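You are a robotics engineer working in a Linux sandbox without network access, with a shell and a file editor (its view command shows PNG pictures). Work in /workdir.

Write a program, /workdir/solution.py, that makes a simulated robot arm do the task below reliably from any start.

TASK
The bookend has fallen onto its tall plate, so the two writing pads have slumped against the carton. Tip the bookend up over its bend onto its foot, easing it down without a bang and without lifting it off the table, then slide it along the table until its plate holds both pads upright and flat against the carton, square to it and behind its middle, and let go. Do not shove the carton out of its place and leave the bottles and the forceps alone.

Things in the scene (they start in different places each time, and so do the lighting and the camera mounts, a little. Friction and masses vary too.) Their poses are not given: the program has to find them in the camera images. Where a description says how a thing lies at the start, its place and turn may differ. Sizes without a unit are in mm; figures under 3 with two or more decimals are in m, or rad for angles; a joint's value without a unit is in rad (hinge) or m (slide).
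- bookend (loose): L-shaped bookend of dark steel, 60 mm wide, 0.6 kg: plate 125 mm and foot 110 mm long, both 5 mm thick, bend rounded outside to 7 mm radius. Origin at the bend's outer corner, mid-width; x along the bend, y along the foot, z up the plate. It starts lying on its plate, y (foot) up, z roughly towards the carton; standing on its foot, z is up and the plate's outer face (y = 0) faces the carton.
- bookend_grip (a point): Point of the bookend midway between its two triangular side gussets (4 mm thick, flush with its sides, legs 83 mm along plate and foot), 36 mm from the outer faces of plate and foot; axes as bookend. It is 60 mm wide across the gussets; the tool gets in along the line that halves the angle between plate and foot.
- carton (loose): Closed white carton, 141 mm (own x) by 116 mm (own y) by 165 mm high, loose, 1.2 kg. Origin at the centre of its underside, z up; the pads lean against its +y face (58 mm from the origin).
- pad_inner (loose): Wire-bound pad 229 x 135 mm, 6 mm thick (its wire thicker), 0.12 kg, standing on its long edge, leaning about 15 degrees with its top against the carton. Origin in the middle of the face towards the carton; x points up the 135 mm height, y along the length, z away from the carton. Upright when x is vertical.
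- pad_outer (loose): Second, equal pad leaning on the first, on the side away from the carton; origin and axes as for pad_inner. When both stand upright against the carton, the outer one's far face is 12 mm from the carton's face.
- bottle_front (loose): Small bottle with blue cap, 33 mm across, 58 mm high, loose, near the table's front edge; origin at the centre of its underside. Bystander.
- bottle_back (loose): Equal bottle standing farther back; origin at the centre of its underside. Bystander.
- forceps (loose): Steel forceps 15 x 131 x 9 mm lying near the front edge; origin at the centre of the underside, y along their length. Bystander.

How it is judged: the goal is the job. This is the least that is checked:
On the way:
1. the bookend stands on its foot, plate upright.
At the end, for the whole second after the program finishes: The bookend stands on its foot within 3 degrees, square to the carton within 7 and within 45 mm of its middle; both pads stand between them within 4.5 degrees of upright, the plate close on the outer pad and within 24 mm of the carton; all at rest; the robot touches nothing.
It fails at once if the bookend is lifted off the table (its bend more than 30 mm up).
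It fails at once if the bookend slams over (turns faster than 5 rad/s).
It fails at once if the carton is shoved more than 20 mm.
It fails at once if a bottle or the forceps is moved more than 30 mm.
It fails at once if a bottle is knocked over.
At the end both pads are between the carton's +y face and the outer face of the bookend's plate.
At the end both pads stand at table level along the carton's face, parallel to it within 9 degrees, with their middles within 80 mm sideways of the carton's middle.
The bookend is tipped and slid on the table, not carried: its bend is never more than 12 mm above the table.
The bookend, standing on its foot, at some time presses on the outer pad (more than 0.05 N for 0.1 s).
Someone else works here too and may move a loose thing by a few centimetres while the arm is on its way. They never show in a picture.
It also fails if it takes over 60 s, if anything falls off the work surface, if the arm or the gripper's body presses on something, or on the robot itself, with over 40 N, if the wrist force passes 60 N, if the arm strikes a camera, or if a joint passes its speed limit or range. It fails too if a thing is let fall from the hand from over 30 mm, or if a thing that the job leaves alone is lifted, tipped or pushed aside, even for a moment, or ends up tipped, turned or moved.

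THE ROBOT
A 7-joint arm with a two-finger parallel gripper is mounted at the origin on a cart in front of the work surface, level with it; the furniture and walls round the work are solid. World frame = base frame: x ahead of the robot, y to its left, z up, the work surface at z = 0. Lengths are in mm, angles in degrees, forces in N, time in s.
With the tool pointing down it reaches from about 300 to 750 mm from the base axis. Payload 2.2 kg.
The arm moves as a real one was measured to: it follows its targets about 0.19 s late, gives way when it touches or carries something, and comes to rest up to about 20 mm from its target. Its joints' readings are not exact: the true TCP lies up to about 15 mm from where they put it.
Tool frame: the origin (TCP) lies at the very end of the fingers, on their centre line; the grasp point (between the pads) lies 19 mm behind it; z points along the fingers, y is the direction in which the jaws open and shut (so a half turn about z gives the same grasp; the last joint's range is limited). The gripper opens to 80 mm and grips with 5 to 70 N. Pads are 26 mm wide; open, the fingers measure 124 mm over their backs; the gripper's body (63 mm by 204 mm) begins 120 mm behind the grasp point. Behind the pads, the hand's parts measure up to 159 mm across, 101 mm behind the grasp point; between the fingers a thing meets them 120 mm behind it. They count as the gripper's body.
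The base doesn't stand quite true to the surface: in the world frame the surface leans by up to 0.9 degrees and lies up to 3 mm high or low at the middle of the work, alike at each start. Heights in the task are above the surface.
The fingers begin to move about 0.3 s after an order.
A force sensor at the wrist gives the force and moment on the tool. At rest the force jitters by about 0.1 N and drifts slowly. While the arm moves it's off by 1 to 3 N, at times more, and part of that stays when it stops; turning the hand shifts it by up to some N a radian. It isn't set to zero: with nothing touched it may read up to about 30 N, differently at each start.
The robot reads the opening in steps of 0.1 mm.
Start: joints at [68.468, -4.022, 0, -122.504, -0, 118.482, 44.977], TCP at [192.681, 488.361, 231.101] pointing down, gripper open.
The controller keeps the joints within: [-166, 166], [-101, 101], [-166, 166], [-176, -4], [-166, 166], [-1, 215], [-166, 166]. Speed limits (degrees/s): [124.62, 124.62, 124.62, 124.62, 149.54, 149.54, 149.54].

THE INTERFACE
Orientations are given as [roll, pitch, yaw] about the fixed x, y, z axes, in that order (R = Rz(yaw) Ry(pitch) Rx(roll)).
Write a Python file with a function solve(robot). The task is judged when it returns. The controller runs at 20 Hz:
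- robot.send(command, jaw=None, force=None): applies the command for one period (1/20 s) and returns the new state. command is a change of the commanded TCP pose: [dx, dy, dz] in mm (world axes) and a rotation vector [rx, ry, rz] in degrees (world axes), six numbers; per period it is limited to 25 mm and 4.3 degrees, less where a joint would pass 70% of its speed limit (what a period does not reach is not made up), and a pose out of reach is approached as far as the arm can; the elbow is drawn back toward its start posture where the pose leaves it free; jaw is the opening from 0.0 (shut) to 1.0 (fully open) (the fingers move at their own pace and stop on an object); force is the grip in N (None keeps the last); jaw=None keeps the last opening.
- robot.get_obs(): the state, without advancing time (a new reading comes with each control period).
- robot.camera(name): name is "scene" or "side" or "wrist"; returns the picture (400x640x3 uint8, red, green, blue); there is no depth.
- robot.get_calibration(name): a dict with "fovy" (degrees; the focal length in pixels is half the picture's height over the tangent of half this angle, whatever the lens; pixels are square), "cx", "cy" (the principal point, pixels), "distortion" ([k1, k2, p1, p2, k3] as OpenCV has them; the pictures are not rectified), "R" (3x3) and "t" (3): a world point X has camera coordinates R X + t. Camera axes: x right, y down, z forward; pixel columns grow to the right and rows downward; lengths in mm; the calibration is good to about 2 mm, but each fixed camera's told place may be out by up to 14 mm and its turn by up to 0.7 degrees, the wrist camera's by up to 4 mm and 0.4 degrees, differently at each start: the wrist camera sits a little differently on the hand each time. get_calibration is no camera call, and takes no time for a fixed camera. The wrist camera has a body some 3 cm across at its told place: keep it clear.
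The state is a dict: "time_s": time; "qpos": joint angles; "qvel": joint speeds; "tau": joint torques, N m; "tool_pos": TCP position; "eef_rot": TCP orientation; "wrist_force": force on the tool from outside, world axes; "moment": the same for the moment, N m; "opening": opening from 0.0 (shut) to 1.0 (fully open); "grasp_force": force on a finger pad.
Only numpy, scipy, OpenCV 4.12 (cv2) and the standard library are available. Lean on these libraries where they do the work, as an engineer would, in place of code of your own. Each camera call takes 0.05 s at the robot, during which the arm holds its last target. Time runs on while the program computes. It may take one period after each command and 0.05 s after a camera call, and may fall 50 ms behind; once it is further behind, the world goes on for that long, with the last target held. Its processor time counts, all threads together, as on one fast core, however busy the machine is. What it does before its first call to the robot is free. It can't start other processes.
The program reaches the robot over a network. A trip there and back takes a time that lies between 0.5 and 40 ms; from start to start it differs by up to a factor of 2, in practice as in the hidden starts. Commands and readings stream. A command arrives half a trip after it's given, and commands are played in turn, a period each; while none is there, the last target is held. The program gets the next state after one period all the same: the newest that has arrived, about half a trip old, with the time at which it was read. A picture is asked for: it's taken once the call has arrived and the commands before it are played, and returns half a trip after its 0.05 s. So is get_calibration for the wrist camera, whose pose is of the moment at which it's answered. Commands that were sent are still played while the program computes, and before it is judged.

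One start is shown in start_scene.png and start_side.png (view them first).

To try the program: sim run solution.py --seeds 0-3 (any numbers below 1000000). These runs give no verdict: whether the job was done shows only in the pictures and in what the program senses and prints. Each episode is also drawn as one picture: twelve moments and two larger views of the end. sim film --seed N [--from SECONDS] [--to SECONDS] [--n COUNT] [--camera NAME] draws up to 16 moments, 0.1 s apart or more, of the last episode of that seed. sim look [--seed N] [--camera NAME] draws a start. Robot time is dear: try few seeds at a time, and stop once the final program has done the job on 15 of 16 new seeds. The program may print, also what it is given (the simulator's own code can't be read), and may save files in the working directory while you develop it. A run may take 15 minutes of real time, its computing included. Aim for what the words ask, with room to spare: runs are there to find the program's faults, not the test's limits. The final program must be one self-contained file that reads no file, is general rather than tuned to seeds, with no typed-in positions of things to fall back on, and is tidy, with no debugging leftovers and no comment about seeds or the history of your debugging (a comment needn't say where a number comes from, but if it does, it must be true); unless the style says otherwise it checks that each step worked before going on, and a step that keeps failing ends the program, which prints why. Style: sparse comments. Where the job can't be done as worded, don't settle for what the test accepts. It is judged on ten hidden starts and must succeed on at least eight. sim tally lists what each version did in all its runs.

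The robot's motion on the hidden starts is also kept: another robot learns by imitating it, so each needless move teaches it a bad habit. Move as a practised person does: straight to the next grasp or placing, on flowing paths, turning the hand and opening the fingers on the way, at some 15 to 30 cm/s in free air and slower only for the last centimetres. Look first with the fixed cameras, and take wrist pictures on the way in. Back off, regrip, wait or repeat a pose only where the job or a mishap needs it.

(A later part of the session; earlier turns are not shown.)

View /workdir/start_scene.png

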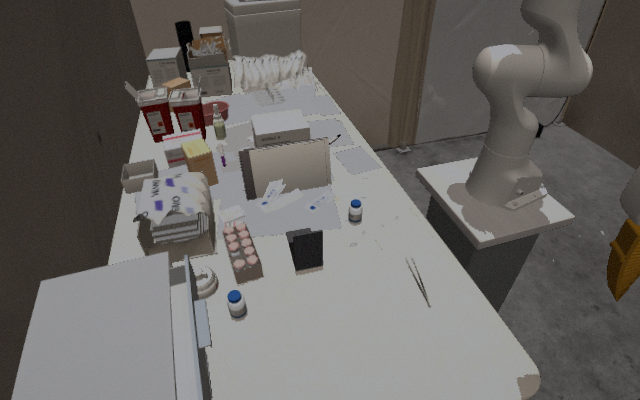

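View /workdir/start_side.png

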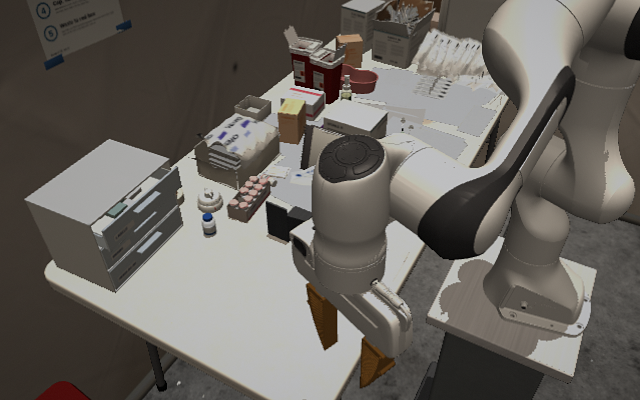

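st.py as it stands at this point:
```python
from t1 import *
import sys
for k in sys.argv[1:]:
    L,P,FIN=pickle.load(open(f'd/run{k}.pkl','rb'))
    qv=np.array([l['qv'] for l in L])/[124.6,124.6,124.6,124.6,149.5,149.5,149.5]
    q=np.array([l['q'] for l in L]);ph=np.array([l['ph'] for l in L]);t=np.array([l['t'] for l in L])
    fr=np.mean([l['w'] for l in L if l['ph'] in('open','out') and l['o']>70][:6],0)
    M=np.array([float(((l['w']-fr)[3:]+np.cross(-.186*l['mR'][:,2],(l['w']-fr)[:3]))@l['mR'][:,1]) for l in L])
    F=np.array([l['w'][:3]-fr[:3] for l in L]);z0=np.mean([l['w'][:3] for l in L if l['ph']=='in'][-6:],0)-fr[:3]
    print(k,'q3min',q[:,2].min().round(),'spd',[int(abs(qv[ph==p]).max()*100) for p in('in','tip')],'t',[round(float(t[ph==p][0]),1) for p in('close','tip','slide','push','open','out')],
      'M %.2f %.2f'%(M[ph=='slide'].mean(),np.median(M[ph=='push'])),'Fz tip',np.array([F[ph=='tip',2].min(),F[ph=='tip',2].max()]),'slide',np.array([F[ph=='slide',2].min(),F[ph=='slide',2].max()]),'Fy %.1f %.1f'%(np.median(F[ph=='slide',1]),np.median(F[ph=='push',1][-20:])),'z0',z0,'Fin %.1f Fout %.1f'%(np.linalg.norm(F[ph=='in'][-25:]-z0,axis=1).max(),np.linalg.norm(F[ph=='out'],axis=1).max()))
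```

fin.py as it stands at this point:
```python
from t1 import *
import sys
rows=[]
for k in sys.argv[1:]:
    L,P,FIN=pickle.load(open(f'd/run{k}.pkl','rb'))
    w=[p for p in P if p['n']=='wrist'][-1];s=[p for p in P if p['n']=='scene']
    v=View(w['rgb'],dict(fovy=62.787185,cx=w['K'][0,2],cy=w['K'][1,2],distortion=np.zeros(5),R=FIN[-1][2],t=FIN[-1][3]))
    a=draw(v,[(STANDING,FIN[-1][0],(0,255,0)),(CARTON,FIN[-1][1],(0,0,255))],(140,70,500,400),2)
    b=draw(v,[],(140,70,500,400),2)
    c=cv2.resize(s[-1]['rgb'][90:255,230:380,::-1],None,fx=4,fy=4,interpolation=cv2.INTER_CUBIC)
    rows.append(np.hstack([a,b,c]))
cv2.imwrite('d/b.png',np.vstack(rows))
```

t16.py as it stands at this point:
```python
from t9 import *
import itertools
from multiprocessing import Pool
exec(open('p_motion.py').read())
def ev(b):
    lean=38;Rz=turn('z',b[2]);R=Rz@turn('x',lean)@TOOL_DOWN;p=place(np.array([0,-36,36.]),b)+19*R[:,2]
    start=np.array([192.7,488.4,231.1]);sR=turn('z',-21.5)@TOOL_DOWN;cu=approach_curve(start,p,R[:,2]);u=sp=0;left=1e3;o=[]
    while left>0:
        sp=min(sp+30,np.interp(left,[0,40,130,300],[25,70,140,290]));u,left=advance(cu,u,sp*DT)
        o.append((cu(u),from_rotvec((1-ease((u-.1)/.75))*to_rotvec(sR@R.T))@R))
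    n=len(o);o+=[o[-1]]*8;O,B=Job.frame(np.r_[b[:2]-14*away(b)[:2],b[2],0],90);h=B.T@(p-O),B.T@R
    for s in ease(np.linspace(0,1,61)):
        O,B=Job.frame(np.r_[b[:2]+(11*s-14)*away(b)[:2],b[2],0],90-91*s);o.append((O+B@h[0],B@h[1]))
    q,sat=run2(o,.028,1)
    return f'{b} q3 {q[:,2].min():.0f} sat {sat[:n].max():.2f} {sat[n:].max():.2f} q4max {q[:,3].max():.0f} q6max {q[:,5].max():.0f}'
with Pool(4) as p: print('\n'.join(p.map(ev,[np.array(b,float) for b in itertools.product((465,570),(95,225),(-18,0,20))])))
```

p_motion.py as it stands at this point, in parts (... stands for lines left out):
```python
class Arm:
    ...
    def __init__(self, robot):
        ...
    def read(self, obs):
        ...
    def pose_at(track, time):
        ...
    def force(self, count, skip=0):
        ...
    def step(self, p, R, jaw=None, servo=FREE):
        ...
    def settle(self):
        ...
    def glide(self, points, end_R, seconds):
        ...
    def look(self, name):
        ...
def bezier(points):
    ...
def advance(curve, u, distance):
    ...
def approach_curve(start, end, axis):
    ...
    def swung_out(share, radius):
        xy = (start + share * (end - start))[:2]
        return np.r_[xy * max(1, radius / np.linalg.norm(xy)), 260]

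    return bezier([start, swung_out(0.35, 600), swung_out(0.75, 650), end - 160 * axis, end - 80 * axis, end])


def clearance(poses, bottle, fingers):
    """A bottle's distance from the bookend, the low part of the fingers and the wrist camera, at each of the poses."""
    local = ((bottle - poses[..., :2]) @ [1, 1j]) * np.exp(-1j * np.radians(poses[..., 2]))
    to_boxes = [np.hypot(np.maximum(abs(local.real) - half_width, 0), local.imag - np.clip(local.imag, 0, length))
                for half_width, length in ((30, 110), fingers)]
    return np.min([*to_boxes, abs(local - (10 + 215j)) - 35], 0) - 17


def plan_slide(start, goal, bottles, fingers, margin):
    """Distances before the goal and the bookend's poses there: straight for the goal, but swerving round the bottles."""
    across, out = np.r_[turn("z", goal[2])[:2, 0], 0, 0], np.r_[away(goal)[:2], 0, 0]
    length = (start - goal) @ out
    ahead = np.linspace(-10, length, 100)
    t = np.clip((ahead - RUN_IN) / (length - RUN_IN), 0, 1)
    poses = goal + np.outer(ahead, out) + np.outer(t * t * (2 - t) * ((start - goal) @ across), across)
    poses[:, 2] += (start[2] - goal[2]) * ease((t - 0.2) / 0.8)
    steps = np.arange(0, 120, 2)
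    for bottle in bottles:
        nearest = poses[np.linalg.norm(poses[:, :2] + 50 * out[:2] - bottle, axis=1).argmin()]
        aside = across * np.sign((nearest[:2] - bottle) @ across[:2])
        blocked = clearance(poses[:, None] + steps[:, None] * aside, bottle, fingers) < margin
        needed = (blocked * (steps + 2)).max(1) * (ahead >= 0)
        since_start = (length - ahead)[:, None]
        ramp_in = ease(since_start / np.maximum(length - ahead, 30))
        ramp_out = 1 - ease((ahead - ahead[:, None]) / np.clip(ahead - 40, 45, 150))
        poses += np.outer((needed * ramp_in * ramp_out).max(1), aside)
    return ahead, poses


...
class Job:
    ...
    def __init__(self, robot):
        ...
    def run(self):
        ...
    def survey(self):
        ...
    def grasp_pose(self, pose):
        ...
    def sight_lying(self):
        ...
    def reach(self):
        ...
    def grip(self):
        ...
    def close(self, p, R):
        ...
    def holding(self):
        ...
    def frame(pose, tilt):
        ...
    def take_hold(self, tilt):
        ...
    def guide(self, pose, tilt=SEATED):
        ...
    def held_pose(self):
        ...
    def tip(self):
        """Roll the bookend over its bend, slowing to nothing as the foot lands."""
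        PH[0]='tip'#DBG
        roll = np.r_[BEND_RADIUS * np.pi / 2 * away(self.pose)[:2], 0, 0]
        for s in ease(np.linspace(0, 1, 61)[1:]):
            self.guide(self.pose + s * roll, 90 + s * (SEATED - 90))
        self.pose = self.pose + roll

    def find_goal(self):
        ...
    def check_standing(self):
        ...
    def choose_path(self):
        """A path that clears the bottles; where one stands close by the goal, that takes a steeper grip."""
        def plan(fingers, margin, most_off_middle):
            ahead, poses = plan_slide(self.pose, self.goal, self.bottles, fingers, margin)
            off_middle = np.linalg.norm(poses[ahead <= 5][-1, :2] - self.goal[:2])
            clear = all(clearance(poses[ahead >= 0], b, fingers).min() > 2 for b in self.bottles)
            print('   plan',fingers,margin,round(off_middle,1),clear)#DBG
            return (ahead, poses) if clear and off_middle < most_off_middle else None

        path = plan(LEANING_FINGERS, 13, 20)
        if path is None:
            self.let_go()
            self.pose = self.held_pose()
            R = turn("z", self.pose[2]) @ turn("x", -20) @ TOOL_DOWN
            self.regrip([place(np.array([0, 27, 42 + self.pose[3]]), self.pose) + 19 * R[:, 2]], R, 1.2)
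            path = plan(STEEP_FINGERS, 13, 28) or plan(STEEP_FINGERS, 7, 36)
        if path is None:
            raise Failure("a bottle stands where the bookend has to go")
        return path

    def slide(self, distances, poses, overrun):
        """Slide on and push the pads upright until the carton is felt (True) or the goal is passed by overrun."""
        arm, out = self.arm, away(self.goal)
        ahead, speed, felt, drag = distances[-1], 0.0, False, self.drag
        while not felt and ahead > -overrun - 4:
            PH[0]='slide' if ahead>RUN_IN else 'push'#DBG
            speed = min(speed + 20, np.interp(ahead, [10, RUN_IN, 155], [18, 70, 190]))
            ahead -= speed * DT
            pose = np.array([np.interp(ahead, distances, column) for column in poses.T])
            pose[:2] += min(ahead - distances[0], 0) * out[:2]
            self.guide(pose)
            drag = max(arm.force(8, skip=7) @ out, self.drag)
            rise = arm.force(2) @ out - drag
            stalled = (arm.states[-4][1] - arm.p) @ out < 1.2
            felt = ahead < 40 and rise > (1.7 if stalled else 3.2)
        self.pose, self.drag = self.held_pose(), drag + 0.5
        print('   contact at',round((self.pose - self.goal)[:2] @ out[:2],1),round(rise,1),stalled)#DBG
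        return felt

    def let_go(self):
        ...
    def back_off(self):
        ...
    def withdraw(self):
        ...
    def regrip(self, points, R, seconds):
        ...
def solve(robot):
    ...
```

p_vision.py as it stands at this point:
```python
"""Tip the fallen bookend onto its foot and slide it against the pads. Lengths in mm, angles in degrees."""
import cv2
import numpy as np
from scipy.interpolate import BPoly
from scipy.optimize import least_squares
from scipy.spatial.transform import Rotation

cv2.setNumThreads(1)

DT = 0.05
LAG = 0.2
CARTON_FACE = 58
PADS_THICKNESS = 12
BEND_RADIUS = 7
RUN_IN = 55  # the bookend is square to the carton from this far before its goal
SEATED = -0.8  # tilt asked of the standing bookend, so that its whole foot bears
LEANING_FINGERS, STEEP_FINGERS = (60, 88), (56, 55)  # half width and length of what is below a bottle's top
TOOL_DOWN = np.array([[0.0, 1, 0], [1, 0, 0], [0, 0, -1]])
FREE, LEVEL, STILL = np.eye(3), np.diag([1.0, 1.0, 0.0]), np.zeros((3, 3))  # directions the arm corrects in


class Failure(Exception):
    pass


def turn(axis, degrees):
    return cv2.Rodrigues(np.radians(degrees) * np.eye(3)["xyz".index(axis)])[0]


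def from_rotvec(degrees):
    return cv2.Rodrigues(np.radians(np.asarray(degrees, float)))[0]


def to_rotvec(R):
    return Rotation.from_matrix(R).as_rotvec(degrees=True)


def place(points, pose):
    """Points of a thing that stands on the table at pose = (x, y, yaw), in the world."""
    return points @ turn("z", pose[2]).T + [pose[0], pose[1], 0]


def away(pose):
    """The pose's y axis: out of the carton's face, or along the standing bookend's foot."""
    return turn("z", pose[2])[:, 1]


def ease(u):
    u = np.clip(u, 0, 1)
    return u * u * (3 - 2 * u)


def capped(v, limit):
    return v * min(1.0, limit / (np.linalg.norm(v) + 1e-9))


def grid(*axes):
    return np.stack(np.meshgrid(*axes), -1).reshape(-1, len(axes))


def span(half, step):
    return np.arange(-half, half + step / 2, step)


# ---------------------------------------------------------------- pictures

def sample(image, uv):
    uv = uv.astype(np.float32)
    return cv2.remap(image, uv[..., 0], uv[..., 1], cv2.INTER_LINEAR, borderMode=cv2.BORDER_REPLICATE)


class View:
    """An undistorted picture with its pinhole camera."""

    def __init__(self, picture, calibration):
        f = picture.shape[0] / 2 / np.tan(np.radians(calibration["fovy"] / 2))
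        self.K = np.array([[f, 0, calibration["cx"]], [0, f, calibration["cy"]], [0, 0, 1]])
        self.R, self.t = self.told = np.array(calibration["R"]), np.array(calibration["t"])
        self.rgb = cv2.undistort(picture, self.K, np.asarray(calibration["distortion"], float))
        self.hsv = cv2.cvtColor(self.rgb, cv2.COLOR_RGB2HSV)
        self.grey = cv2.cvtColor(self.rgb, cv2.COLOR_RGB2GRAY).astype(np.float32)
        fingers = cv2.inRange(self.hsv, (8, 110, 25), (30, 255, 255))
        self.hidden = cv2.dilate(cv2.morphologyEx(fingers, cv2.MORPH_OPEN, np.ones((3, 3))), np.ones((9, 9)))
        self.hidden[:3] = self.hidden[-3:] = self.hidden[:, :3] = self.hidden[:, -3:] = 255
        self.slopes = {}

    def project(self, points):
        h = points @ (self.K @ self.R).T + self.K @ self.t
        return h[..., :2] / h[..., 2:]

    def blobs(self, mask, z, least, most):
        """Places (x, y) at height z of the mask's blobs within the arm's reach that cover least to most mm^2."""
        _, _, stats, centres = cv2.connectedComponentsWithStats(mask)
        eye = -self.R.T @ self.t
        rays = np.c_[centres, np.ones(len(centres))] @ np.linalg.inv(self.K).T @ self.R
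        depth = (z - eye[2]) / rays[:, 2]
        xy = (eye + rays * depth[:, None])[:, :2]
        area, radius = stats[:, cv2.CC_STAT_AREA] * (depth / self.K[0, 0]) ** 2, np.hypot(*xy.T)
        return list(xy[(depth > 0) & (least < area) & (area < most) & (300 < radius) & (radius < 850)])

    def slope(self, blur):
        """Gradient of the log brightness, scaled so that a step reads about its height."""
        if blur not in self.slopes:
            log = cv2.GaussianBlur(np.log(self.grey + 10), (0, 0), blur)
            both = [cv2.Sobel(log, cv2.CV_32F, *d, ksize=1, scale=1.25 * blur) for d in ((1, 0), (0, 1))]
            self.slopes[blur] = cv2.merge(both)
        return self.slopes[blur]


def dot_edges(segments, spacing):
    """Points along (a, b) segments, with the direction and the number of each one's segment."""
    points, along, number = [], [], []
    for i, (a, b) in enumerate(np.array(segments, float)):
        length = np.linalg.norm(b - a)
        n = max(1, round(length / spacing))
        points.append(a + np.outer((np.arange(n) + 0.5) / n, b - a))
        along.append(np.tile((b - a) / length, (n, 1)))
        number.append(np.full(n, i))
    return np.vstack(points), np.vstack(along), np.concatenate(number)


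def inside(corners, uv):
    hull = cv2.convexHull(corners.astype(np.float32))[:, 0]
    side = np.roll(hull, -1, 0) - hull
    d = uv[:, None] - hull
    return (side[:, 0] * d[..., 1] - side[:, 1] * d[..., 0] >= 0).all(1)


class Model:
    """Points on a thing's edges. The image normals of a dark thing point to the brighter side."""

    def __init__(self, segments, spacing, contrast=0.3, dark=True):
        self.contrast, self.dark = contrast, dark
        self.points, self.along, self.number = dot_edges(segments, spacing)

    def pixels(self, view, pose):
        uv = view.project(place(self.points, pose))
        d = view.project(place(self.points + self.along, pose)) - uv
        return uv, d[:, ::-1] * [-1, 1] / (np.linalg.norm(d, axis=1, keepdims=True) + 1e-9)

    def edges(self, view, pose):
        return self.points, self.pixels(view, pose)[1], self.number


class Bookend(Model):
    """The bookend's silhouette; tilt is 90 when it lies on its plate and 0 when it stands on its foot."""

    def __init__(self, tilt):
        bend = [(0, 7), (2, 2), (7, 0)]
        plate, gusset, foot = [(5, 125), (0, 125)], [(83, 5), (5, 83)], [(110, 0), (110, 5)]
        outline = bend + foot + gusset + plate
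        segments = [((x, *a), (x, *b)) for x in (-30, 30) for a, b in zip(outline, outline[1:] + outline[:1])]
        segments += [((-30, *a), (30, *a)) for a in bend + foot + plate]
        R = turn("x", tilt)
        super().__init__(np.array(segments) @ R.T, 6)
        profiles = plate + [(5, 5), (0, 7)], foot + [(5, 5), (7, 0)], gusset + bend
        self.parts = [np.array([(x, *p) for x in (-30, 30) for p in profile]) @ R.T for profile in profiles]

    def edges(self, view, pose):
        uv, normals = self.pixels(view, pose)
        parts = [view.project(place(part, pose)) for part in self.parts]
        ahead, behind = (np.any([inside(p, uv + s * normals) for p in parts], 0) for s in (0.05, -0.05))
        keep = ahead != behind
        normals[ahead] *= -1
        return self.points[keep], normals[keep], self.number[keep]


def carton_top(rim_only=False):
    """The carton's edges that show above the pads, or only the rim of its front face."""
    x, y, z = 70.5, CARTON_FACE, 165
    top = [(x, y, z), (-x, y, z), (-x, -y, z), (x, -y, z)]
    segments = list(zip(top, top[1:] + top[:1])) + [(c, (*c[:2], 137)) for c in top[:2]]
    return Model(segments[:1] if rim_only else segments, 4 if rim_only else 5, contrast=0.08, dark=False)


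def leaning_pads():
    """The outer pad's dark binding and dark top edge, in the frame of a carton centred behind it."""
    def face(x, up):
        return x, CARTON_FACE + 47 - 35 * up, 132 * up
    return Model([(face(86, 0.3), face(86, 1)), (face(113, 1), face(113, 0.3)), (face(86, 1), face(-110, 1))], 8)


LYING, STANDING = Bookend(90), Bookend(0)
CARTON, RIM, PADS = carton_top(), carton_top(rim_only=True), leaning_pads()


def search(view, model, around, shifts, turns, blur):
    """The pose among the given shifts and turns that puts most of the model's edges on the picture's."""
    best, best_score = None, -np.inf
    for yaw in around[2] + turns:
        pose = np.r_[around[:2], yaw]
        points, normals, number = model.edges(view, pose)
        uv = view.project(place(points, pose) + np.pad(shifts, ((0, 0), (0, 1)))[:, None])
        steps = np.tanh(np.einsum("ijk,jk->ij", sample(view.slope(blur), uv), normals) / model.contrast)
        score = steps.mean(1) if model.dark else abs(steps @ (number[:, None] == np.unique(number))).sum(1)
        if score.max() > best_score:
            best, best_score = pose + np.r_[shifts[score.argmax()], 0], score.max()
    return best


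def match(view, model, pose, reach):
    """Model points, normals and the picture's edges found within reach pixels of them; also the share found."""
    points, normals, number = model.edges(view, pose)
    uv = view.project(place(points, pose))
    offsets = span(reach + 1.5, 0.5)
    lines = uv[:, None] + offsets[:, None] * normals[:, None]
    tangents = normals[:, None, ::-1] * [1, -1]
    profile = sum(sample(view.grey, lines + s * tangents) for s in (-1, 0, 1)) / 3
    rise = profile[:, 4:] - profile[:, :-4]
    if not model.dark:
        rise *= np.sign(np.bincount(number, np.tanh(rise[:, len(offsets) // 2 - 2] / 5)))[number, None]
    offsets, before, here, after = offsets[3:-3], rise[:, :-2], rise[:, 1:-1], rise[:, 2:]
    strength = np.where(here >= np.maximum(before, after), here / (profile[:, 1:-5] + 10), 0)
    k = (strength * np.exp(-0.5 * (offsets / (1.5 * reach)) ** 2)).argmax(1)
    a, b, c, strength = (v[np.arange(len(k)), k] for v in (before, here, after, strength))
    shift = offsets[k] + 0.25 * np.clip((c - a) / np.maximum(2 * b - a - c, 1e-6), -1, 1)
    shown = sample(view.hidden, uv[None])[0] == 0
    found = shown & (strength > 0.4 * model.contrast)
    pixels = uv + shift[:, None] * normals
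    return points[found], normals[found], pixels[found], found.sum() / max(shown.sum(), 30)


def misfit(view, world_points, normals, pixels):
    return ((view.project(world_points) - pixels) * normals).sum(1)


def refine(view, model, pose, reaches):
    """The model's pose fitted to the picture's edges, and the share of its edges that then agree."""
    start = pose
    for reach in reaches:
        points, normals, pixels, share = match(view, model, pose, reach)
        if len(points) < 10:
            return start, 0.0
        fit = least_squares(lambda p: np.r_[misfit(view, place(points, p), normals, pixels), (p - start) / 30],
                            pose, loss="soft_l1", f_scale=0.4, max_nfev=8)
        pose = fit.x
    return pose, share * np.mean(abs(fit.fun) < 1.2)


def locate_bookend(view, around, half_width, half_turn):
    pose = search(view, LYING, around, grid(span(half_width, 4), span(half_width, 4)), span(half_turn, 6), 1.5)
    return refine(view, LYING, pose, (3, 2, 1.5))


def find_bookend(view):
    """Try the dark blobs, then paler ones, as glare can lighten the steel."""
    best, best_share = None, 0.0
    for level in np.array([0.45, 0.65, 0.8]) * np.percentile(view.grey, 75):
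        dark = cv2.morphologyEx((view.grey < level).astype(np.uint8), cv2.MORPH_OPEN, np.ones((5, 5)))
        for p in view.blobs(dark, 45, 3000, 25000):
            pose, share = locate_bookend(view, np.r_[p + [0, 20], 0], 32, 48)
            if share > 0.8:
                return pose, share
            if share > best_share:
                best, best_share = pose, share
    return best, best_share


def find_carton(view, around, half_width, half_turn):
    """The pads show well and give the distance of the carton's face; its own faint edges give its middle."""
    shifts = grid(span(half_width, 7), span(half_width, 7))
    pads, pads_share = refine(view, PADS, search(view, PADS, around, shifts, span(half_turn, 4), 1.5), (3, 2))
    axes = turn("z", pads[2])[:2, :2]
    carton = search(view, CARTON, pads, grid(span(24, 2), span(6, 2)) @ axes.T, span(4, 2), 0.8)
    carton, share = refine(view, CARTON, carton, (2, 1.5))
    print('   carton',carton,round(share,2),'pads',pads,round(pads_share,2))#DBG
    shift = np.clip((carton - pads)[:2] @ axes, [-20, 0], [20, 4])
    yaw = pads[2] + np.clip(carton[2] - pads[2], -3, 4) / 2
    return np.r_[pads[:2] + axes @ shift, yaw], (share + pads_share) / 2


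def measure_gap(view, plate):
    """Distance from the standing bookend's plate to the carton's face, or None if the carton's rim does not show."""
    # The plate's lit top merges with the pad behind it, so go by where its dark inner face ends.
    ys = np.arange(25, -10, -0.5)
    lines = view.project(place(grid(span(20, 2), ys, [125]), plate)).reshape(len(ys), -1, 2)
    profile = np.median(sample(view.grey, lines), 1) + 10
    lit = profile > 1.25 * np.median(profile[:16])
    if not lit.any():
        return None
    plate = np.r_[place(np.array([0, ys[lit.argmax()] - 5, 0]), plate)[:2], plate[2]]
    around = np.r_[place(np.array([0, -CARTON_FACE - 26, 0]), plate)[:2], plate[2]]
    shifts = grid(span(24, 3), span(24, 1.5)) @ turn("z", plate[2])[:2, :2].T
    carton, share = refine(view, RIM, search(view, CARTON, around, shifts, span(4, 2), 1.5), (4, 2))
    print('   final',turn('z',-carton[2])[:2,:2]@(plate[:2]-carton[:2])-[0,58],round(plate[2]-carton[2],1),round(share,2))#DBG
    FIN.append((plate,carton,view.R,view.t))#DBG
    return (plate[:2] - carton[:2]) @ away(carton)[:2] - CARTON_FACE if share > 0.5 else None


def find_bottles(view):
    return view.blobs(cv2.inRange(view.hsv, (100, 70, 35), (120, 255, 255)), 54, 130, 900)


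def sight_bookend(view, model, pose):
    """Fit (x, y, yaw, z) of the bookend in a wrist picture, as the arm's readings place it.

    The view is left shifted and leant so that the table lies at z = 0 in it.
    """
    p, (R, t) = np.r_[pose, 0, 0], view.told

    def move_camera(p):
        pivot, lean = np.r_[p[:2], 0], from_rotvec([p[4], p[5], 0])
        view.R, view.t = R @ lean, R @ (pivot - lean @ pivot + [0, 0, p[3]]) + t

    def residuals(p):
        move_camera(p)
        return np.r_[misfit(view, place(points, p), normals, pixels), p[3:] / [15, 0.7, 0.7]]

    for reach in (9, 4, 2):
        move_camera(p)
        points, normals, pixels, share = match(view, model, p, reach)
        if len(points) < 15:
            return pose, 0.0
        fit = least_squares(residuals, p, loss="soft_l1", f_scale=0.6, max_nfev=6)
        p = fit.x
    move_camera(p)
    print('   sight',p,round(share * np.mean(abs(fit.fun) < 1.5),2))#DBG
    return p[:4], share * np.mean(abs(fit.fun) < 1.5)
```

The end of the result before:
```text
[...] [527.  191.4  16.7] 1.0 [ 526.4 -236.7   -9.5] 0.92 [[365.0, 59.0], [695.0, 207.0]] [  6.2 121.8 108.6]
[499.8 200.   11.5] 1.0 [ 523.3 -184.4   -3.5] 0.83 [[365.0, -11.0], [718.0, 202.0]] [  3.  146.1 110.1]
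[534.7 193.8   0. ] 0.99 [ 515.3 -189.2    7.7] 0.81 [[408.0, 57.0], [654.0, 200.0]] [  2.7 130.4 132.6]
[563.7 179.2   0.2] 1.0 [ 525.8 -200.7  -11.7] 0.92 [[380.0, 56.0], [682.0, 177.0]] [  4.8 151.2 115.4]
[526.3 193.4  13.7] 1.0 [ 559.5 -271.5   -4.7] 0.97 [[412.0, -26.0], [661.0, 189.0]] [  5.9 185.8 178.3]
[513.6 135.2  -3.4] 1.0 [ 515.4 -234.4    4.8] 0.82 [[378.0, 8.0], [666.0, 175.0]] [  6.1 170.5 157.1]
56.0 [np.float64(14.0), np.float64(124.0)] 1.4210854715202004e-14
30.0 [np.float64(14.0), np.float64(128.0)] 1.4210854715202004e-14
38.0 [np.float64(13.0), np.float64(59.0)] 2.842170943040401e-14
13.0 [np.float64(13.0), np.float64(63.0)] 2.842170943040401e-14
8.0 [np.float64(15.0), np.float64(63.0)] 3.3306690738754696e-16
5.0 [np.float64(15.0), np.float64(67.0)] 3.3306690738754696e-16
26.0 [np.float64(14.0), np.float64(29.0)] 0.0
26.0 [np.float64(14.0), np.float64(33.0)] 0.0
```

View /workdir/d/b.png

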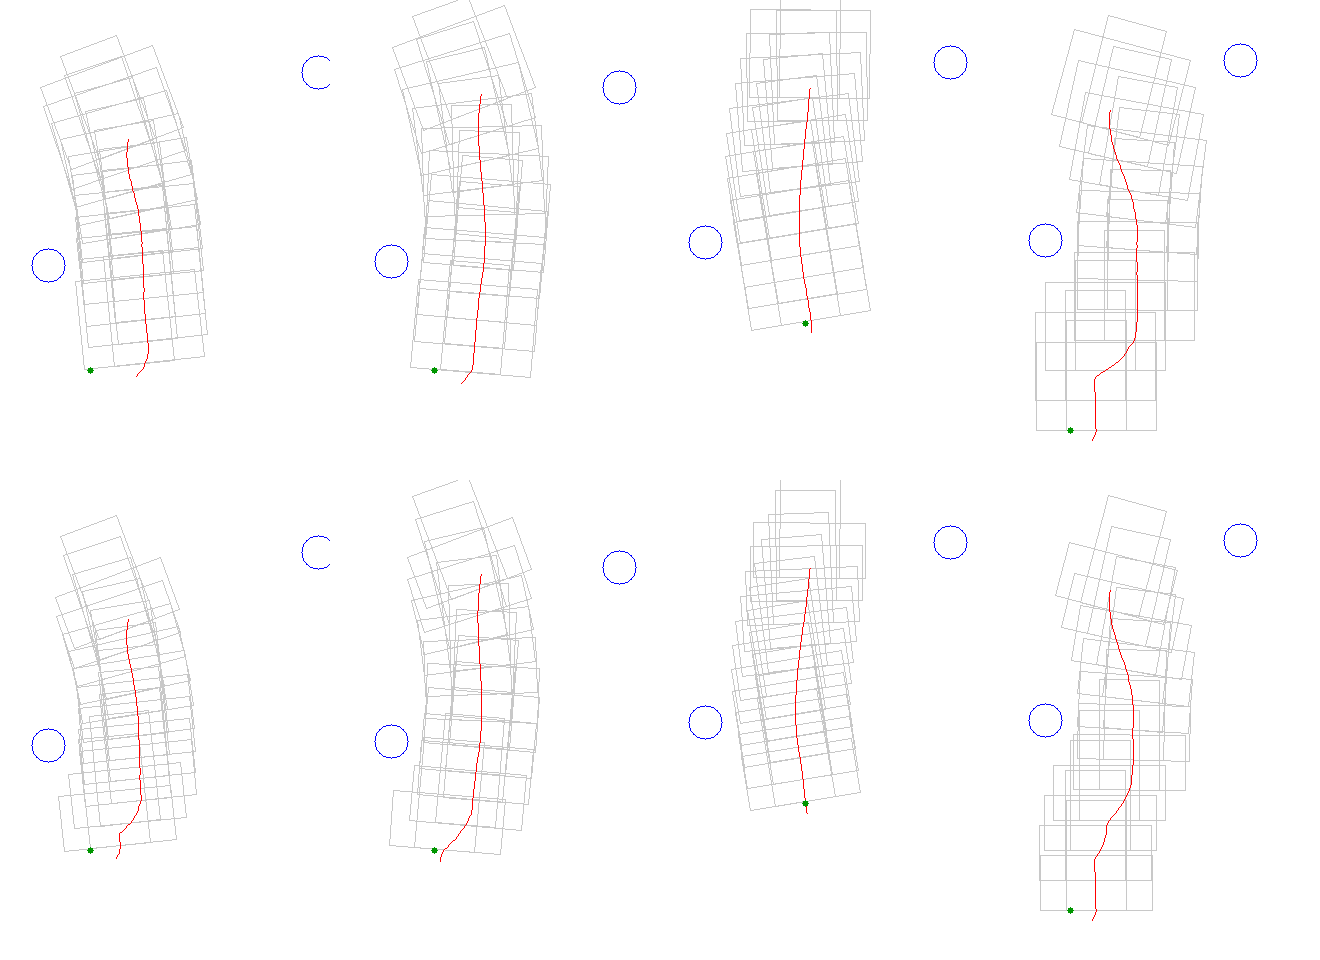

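```bash
cd /workdir; python3 - <<'E'
s=open('p_motion.py').read()
a=s.index('def clearance(');b=s.index('def plan_slide')
s=s[:a]+'''def clearance(poses, bottle, footprint):
    """A bottle's distance from the footprint, at each of the bookend's poses."""
    local = ((bottle - poses[..., :2]) @ [1, 1j]) * np.exp(-1j * np.radians(poses[..., 2]))
    return np.min([abs(local - np.clip(local.real, -half_width, half_width) - 1j * np.clip(local.imag, near, far))
                   for half_width, near, far in footprint], 0) - BOTTLE_RADIUS


'''+s[b:]
s=s.replace("bottles, fingers, margin","bottles, footprint, margin").replace("bottle, fingers) < margin","bottle, footprint) < margin").replace("plan(fingers,","plan(footprint,").replace("poses[ahead >= 0], b, fingers)","poses, b, footprint)").replace("'   plan',fingers","'   plan',len(footprint)")
s=s.replace("np.linspace(-10, length, 100)","np.linspace(0, length, 100)").replace(".max(1) * (ahead >= 0)",".max(1)").replace("min(ahead - distances[0], 0)","min(ahead, 0)")
s=s.replace("LEANING_FINGERS","LEANING_FOOTPRINT").replace("STEEP_FINGERS","STEEP_FOOTPRINT").replace("13, 28)","13, 33)")
s=s.replace('"""Distances before the goal and the bookend\'s poses there: straight for the goal, but swerving round the bottles."""','"""Distances before the goal and the bookend\'s poses there: making for the goal, but swerving round bottles."""')
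s=s.replace('''        roll = np.r_[BEND_RADIUS * np.pi / 2 * away(self.pose)[:2], 0, 0]
''','''        out = away(self.pose)[:2]
        # Where the wrist would end up out of reach, the bookend is drawn towards the carton as it rolls.
        beyond_reach = max(np.linalg.norm(self.pose[:2] + 270 * out) - 745, 0)
        roll = np.r_[(BEND_RADIUS * np.pi / 2 - 1.4 * beyond_reach) * out, 0, 0]
''')
open('p_motion.py','w').write(s)
s=open('p_vision.py').read()
a=s.index('LEANING_FINGERS');b=s.index('TOOL_DOWN =')
s=s[:a]+'''BOTTLE_RADIUS = 17
# Boxes (half width, from y, to y) about the held bookend that may be lower than a bottle: foot, fingers, wrist camera.
LEANING_FOOTPRINT = (30, 0, 110), (60, 0, 88), (28, 195, 235)
STEEP_FOOTPRINT = (30, 0, 110), (56, 0, 55)
'''+s[b:]
open('p_vision.py','w').write(s)
s=open('t16.py').read()
s=s.replace("(11*s-14)","((11-1.4*max(np.linalg.norm(b[:2]+256*away(b)[:2])-745,0))*s-14)").replace("(465,570),(95,225)","(540,590),(170,230)")
open('t16.py','w').write(s)
E
OMP_NUM_THREADS=1 python3 t16.py;  cat p_vision.py p_motion.py p_dev.py > dev.py; sim run dev.py --seeds 102,107,110,112 | tee o.txt; sim tally | tail -2;  K=$(grep -oP 'key \K\d+' o.txt); python3 st.py $K; python3 fin.py $K
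```

View /workdir/d/b.png

```text
[540. 170. -18.] q3 -31 sat 0.51 0.58 q4max -59 q6max 152
[540. 170.   0.] q3 -26 sat 0.56 0.49 q4max -85 q6max 146
[540. 170.  20.] q3 -22 sat 0.62 0.48 q4max -106 q6max 144
[540. 230. -18.] q3 -27 sat 0.54 0.57 q4max -61 q6max 154
[540. 230.   0.] q3 -23 sat 0.57 0.48 q4max -71 q6max 146
[540. 230.  20.] q3 -19 sat 0.64 0.44 q4max -97 q6max 142
[590. 170. -18.] q3 -26 sat 0.50 0.48 q4max -62 q6max 149
[590. 170.   0.] q3 -23 sat 0.55 0.42 q4max -71 q6max 142
[590. 170.  20.] q3 -21 sat 0.59 0.41 q4max -94 q6max 140
[590. 230. -18.] q3 -23 sat 0.52 0.48 q4max -63 q6max 151
[590. 230.   0.] q3 -20 sat 0.55 0.41 q4max -62 q6max 142
[590. 230.  20.] q3 -21 sat 0.61 0.38 q4max -87 q6max 138
seed 102: ran (18.92 s, 0.39 s of it while the program computed)
  peaks (forces smoothed over 0.04 s; joint_speed as a share of its limit): {'wrist_N': 6.1, 'joint_speed': 0.61}; upsets: ['bookend was moved 26 mm at 2.0 s']
  printed:
    key 48973
       carton [ 465.8 -171.6   -4.9] 0.82 pads [ 466.8 -173.7   -4.9] 0.94
    bookend [540.8 169.3  18.6] lean 38.0 [array([428.8,   7.5]), array([656.8, 183. ])]
       sight [526.3 167.1  21.2  -2.1  -0.2  -1.5] 0.98
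       sight [520.8 167.6  21.4  -1.2  -1.   -0.4] 0.95
       sight [519.3 168.   21.2  -1.1  -0.9  -0.7] 0.93
       scene bookend [516.4 176.7  19.7] 0.9318181818181818
       carton [ 465.8 -171.6   -5.1] 0.81 pads [ 466.5 -173.5   -5. ] 0.96
       goal [ 474.9 -110.6   -5.    -1.1] from [521.7 165.7  21.   -1.1] offset [ 2.9 -8.7] [array([431.7,  -1.2]), array([659.7, 174.3])]
       sight [522.8 165.7  21.3   3.1  -0.3  -0.2] 0.88
       plan 3 13 36.5 True
       plan 2 13 11.4 True
       contact at -7.5 2.2 True
       released [ 481.6 -118.7   -5.     7.1]
       sight [ 480.3 -119.6   -5.4    1.5   -0.1   -0.5] 0.88
       final [ 4.  14.1] -0.7 1.0
    Done: carton felt, gap to the plate seen as 14 mm
seed 107: ran (18.26 s, 0.38 s of it while the program computed)
  peaks (forces smoothed over 0.04 s; joint_speed as a share of its limit): {'wrist_N': 7.75, 'joint_speed': 0.59}
  printed:
    key 49078
       carton [ 477.3 -174.3    4.4] 0.84 pads [ 465.  -179.9    2. ] 0.53
    bookend [506.  130.5  18. ] lean 34.612464387812715 [array([427.7,   1.8]), array([696.9, 194.4])]
       sight [503.3 121.9  20.9   0.1  -0.6  -0.7] 0.99
       sight [498.8 122.4  20.5  -0.    1.    0.2] 0.96
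       sight [496.8 123.2  20.9  -1.6  -1.1  -0.4] 0.94
       scene bookend [505.6 129.6  19.5] 0.9767441860465116
       carton [ 477.2 -174.3    4.4] 0.84 pads [ 464.7 -180.2    1.8] 0.53
       goal [ 464.7 -112.3    3.1   -1.6] from [498.8 120.8  20.7  -1.6] offset [-8.8 -6.4] [array([419.1,  -4.4]), array([688.1, 187.9])]
       sight [500.  121.4  20.2   4.6  -0.5  -0. ] 0.91
       plan 3 13 47.9 True
       plan 2 13 22.5 True
       contact at -0.1 2.2 True
       released [ 484.2 -111.3    3.3    9.8]
       sight [ 482.9 -111.4    3.1    4.1   -0.2   -0.1] 0.91
       final [12.4 15.6] -2.6 1.0
    Done: carton felt, gap to the plate seen as 16 mm
seed 110: ran (16.83 s, 0.31 s of it while the program computed)
  peaks (forces smoothed over 0.04 s; joint_speed as a share of its limit): {'wrist_N': 6.38, 'joint_speed': 0.58}
  printed:
    key 46026
       carton [ 583.8 -286.    -6.2] 0.52 pads [ 567.  -302.    -1.2] 0.88
    bookend [496.2 181.8   3.9] lean 38.0 [array([355.5,  32.7]), array([717.1, 246.5])]
       sight [504.3 163.5   6.9   2.2  -0.   -1. ] 0.99
       sight [500.6 162.    6.9  -1.1  -1.   -0.8] 0.96
       sight [498.  163.5   7.1  -0.6  -1.1  -0.5] 0.94
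       scene bookend [495.2 180.8   5.7] 0.9523809523809523
       carton [ 582.2 -298.4   -3.8] 0.48 pads [ 566.9 -302.    -1.3] 0.86
       goal [ 588.2 -245.8   -2.5   -0.6] from [499.8 160.7   6.9  -0.6] offset [  2.9 -17.3] [array([358.6,  15.5]), array([719.9, 229.3])]
       sight [502.5 159.9   7.7  11.9   0.1  -0.7] 0.86
       plan 3 13 4.1 True
       contact at -11.1 2.9 True
       released [ 586.8 -256.9   -2.5   13.5]
       sight [ 587.1 -259.9   -1.9   10.1   -0.1   -0.4] 0.79
       final [-2.  10.3] -3.5 0.51
    Done: carton felt, gap to the plate seen as 10 mm
seed 112: ran (15.52 s, 0.35 s of it while the program computed)
  peaks (forces smoothed over 0.04 s; joint_speed as a share of its limit): {'wrist_N': 6.59, 'joint_speed': 0.55}
  printed:
    key 50754
       carton [ 525.8 -200.8  -10.3] 0.89 pads [ 517.3 -198.8  -13.2] 0.96
    bookend [563.8 179.2   0.2] lean 38.0 [array([379.9,  55.7]), array([681.6, 177.1])]
       sight [567.8 177.7   1.3   0.6   0.2  -1.4] 0.99
       sight [562.2 177.2   2.1  -2.   -0.9  -1. ] 0.98
       sight [559.  179.2   1.9   0.   -1.2  -0.9] 0.94
       scene bookend [563.7 178.9   0.4] 0.9787234042553191
       carton [ 525.8 -200.8  -10.4] 0.89 pads [ 517.3 -198.7  -13.2] 0.94
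       goal [ 535.4 -131.8  -11.8    0. ] from [560.4 176.3   1.7   0. ] offset [-4.7  0.3] [array([375.2,  56. ]), array([676.7, 177.4])]
       sight [566.9 177.    1.7   8.6  -1.6  -0.2] 0.88
       plan 3 13 3.1 True
       contact at 6.5 1.9 True
       released [ 536.9 -125.5  -11.5    9.2]
       sight [ 541.  -127.4  -10.8    6.2   -0.3   -0.5] 0.93
       final [ 3.3 12.3] -0.3 1.0
    Done: carton felt, gap to the plate seen as 12 mm
seed 102 drawn, picture: /workdir/pics/film_55_102.png
seed 107 drawn, picture: /workdir/pics/film_55_107.png
seed 110 drawn, picture: /workdir/pics/film_55_110.png
seed 112 drawn, picture: /workdir/pics/film_55_112.png
4 run
version 10, dev.py: 2 runs, on seeds 102,107; peak wrist force 6 N, highest fall 0 mm, largest shift of a thing to be left alone 81 mm
version 11, dev.py: 4 runs, on seeds 102,107,110,112; peak wrist force 8 N, highest fall 0 mm, largest shift of a thing to be left alone 0 mm
48973 q3min -20.0 spd [60, 50] t [4.8, 5.3, 11.2, 12.9, 8.5, 16.0] M -0.75 -0.34 Fz tip [-0.3  5.4] slide [0.1 5.5] Fy 1.8 2.3 z0 [ 0.  -0.1 -0.3] Fin 1.7 Fout 2.4
49078 q3min -23.0 spd [58, 56] t [4.8, 5.3, 11.2, 12.7, 8.5, 15.3] M -0.93 -0.61 Fz tip [0.1 5.4] slide [-0.5  7.4] Fy 1.3 1.9 z0 [ 0.6 -0.6 -0.5] Fin 1.8 Fout 2.0
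46026 q3min -28.0 spd [57, 54] t [4.6, 5.1, 8.3, 10.7, 13.2, 13.9] M 0.20 0.12 Fz tip [-0.  6.] slide [-1.   4.7] Fy 1.8 3.0 z0 [-0.2  0.2 -0.2] Fin 1.3 Fout 2.5
50754 q3min -24.0 spd [54, 46] t [4.7, 5.2, 8.4, 10.3, 11.9, 12.6] M 0.12 0.01 Fz tip [0.2 5.9] slide [-0.2  6. ] Fy 2.0 2.8 z0 [0.2 1.1 0.2] Fin 1.2 Fout 2.0
```

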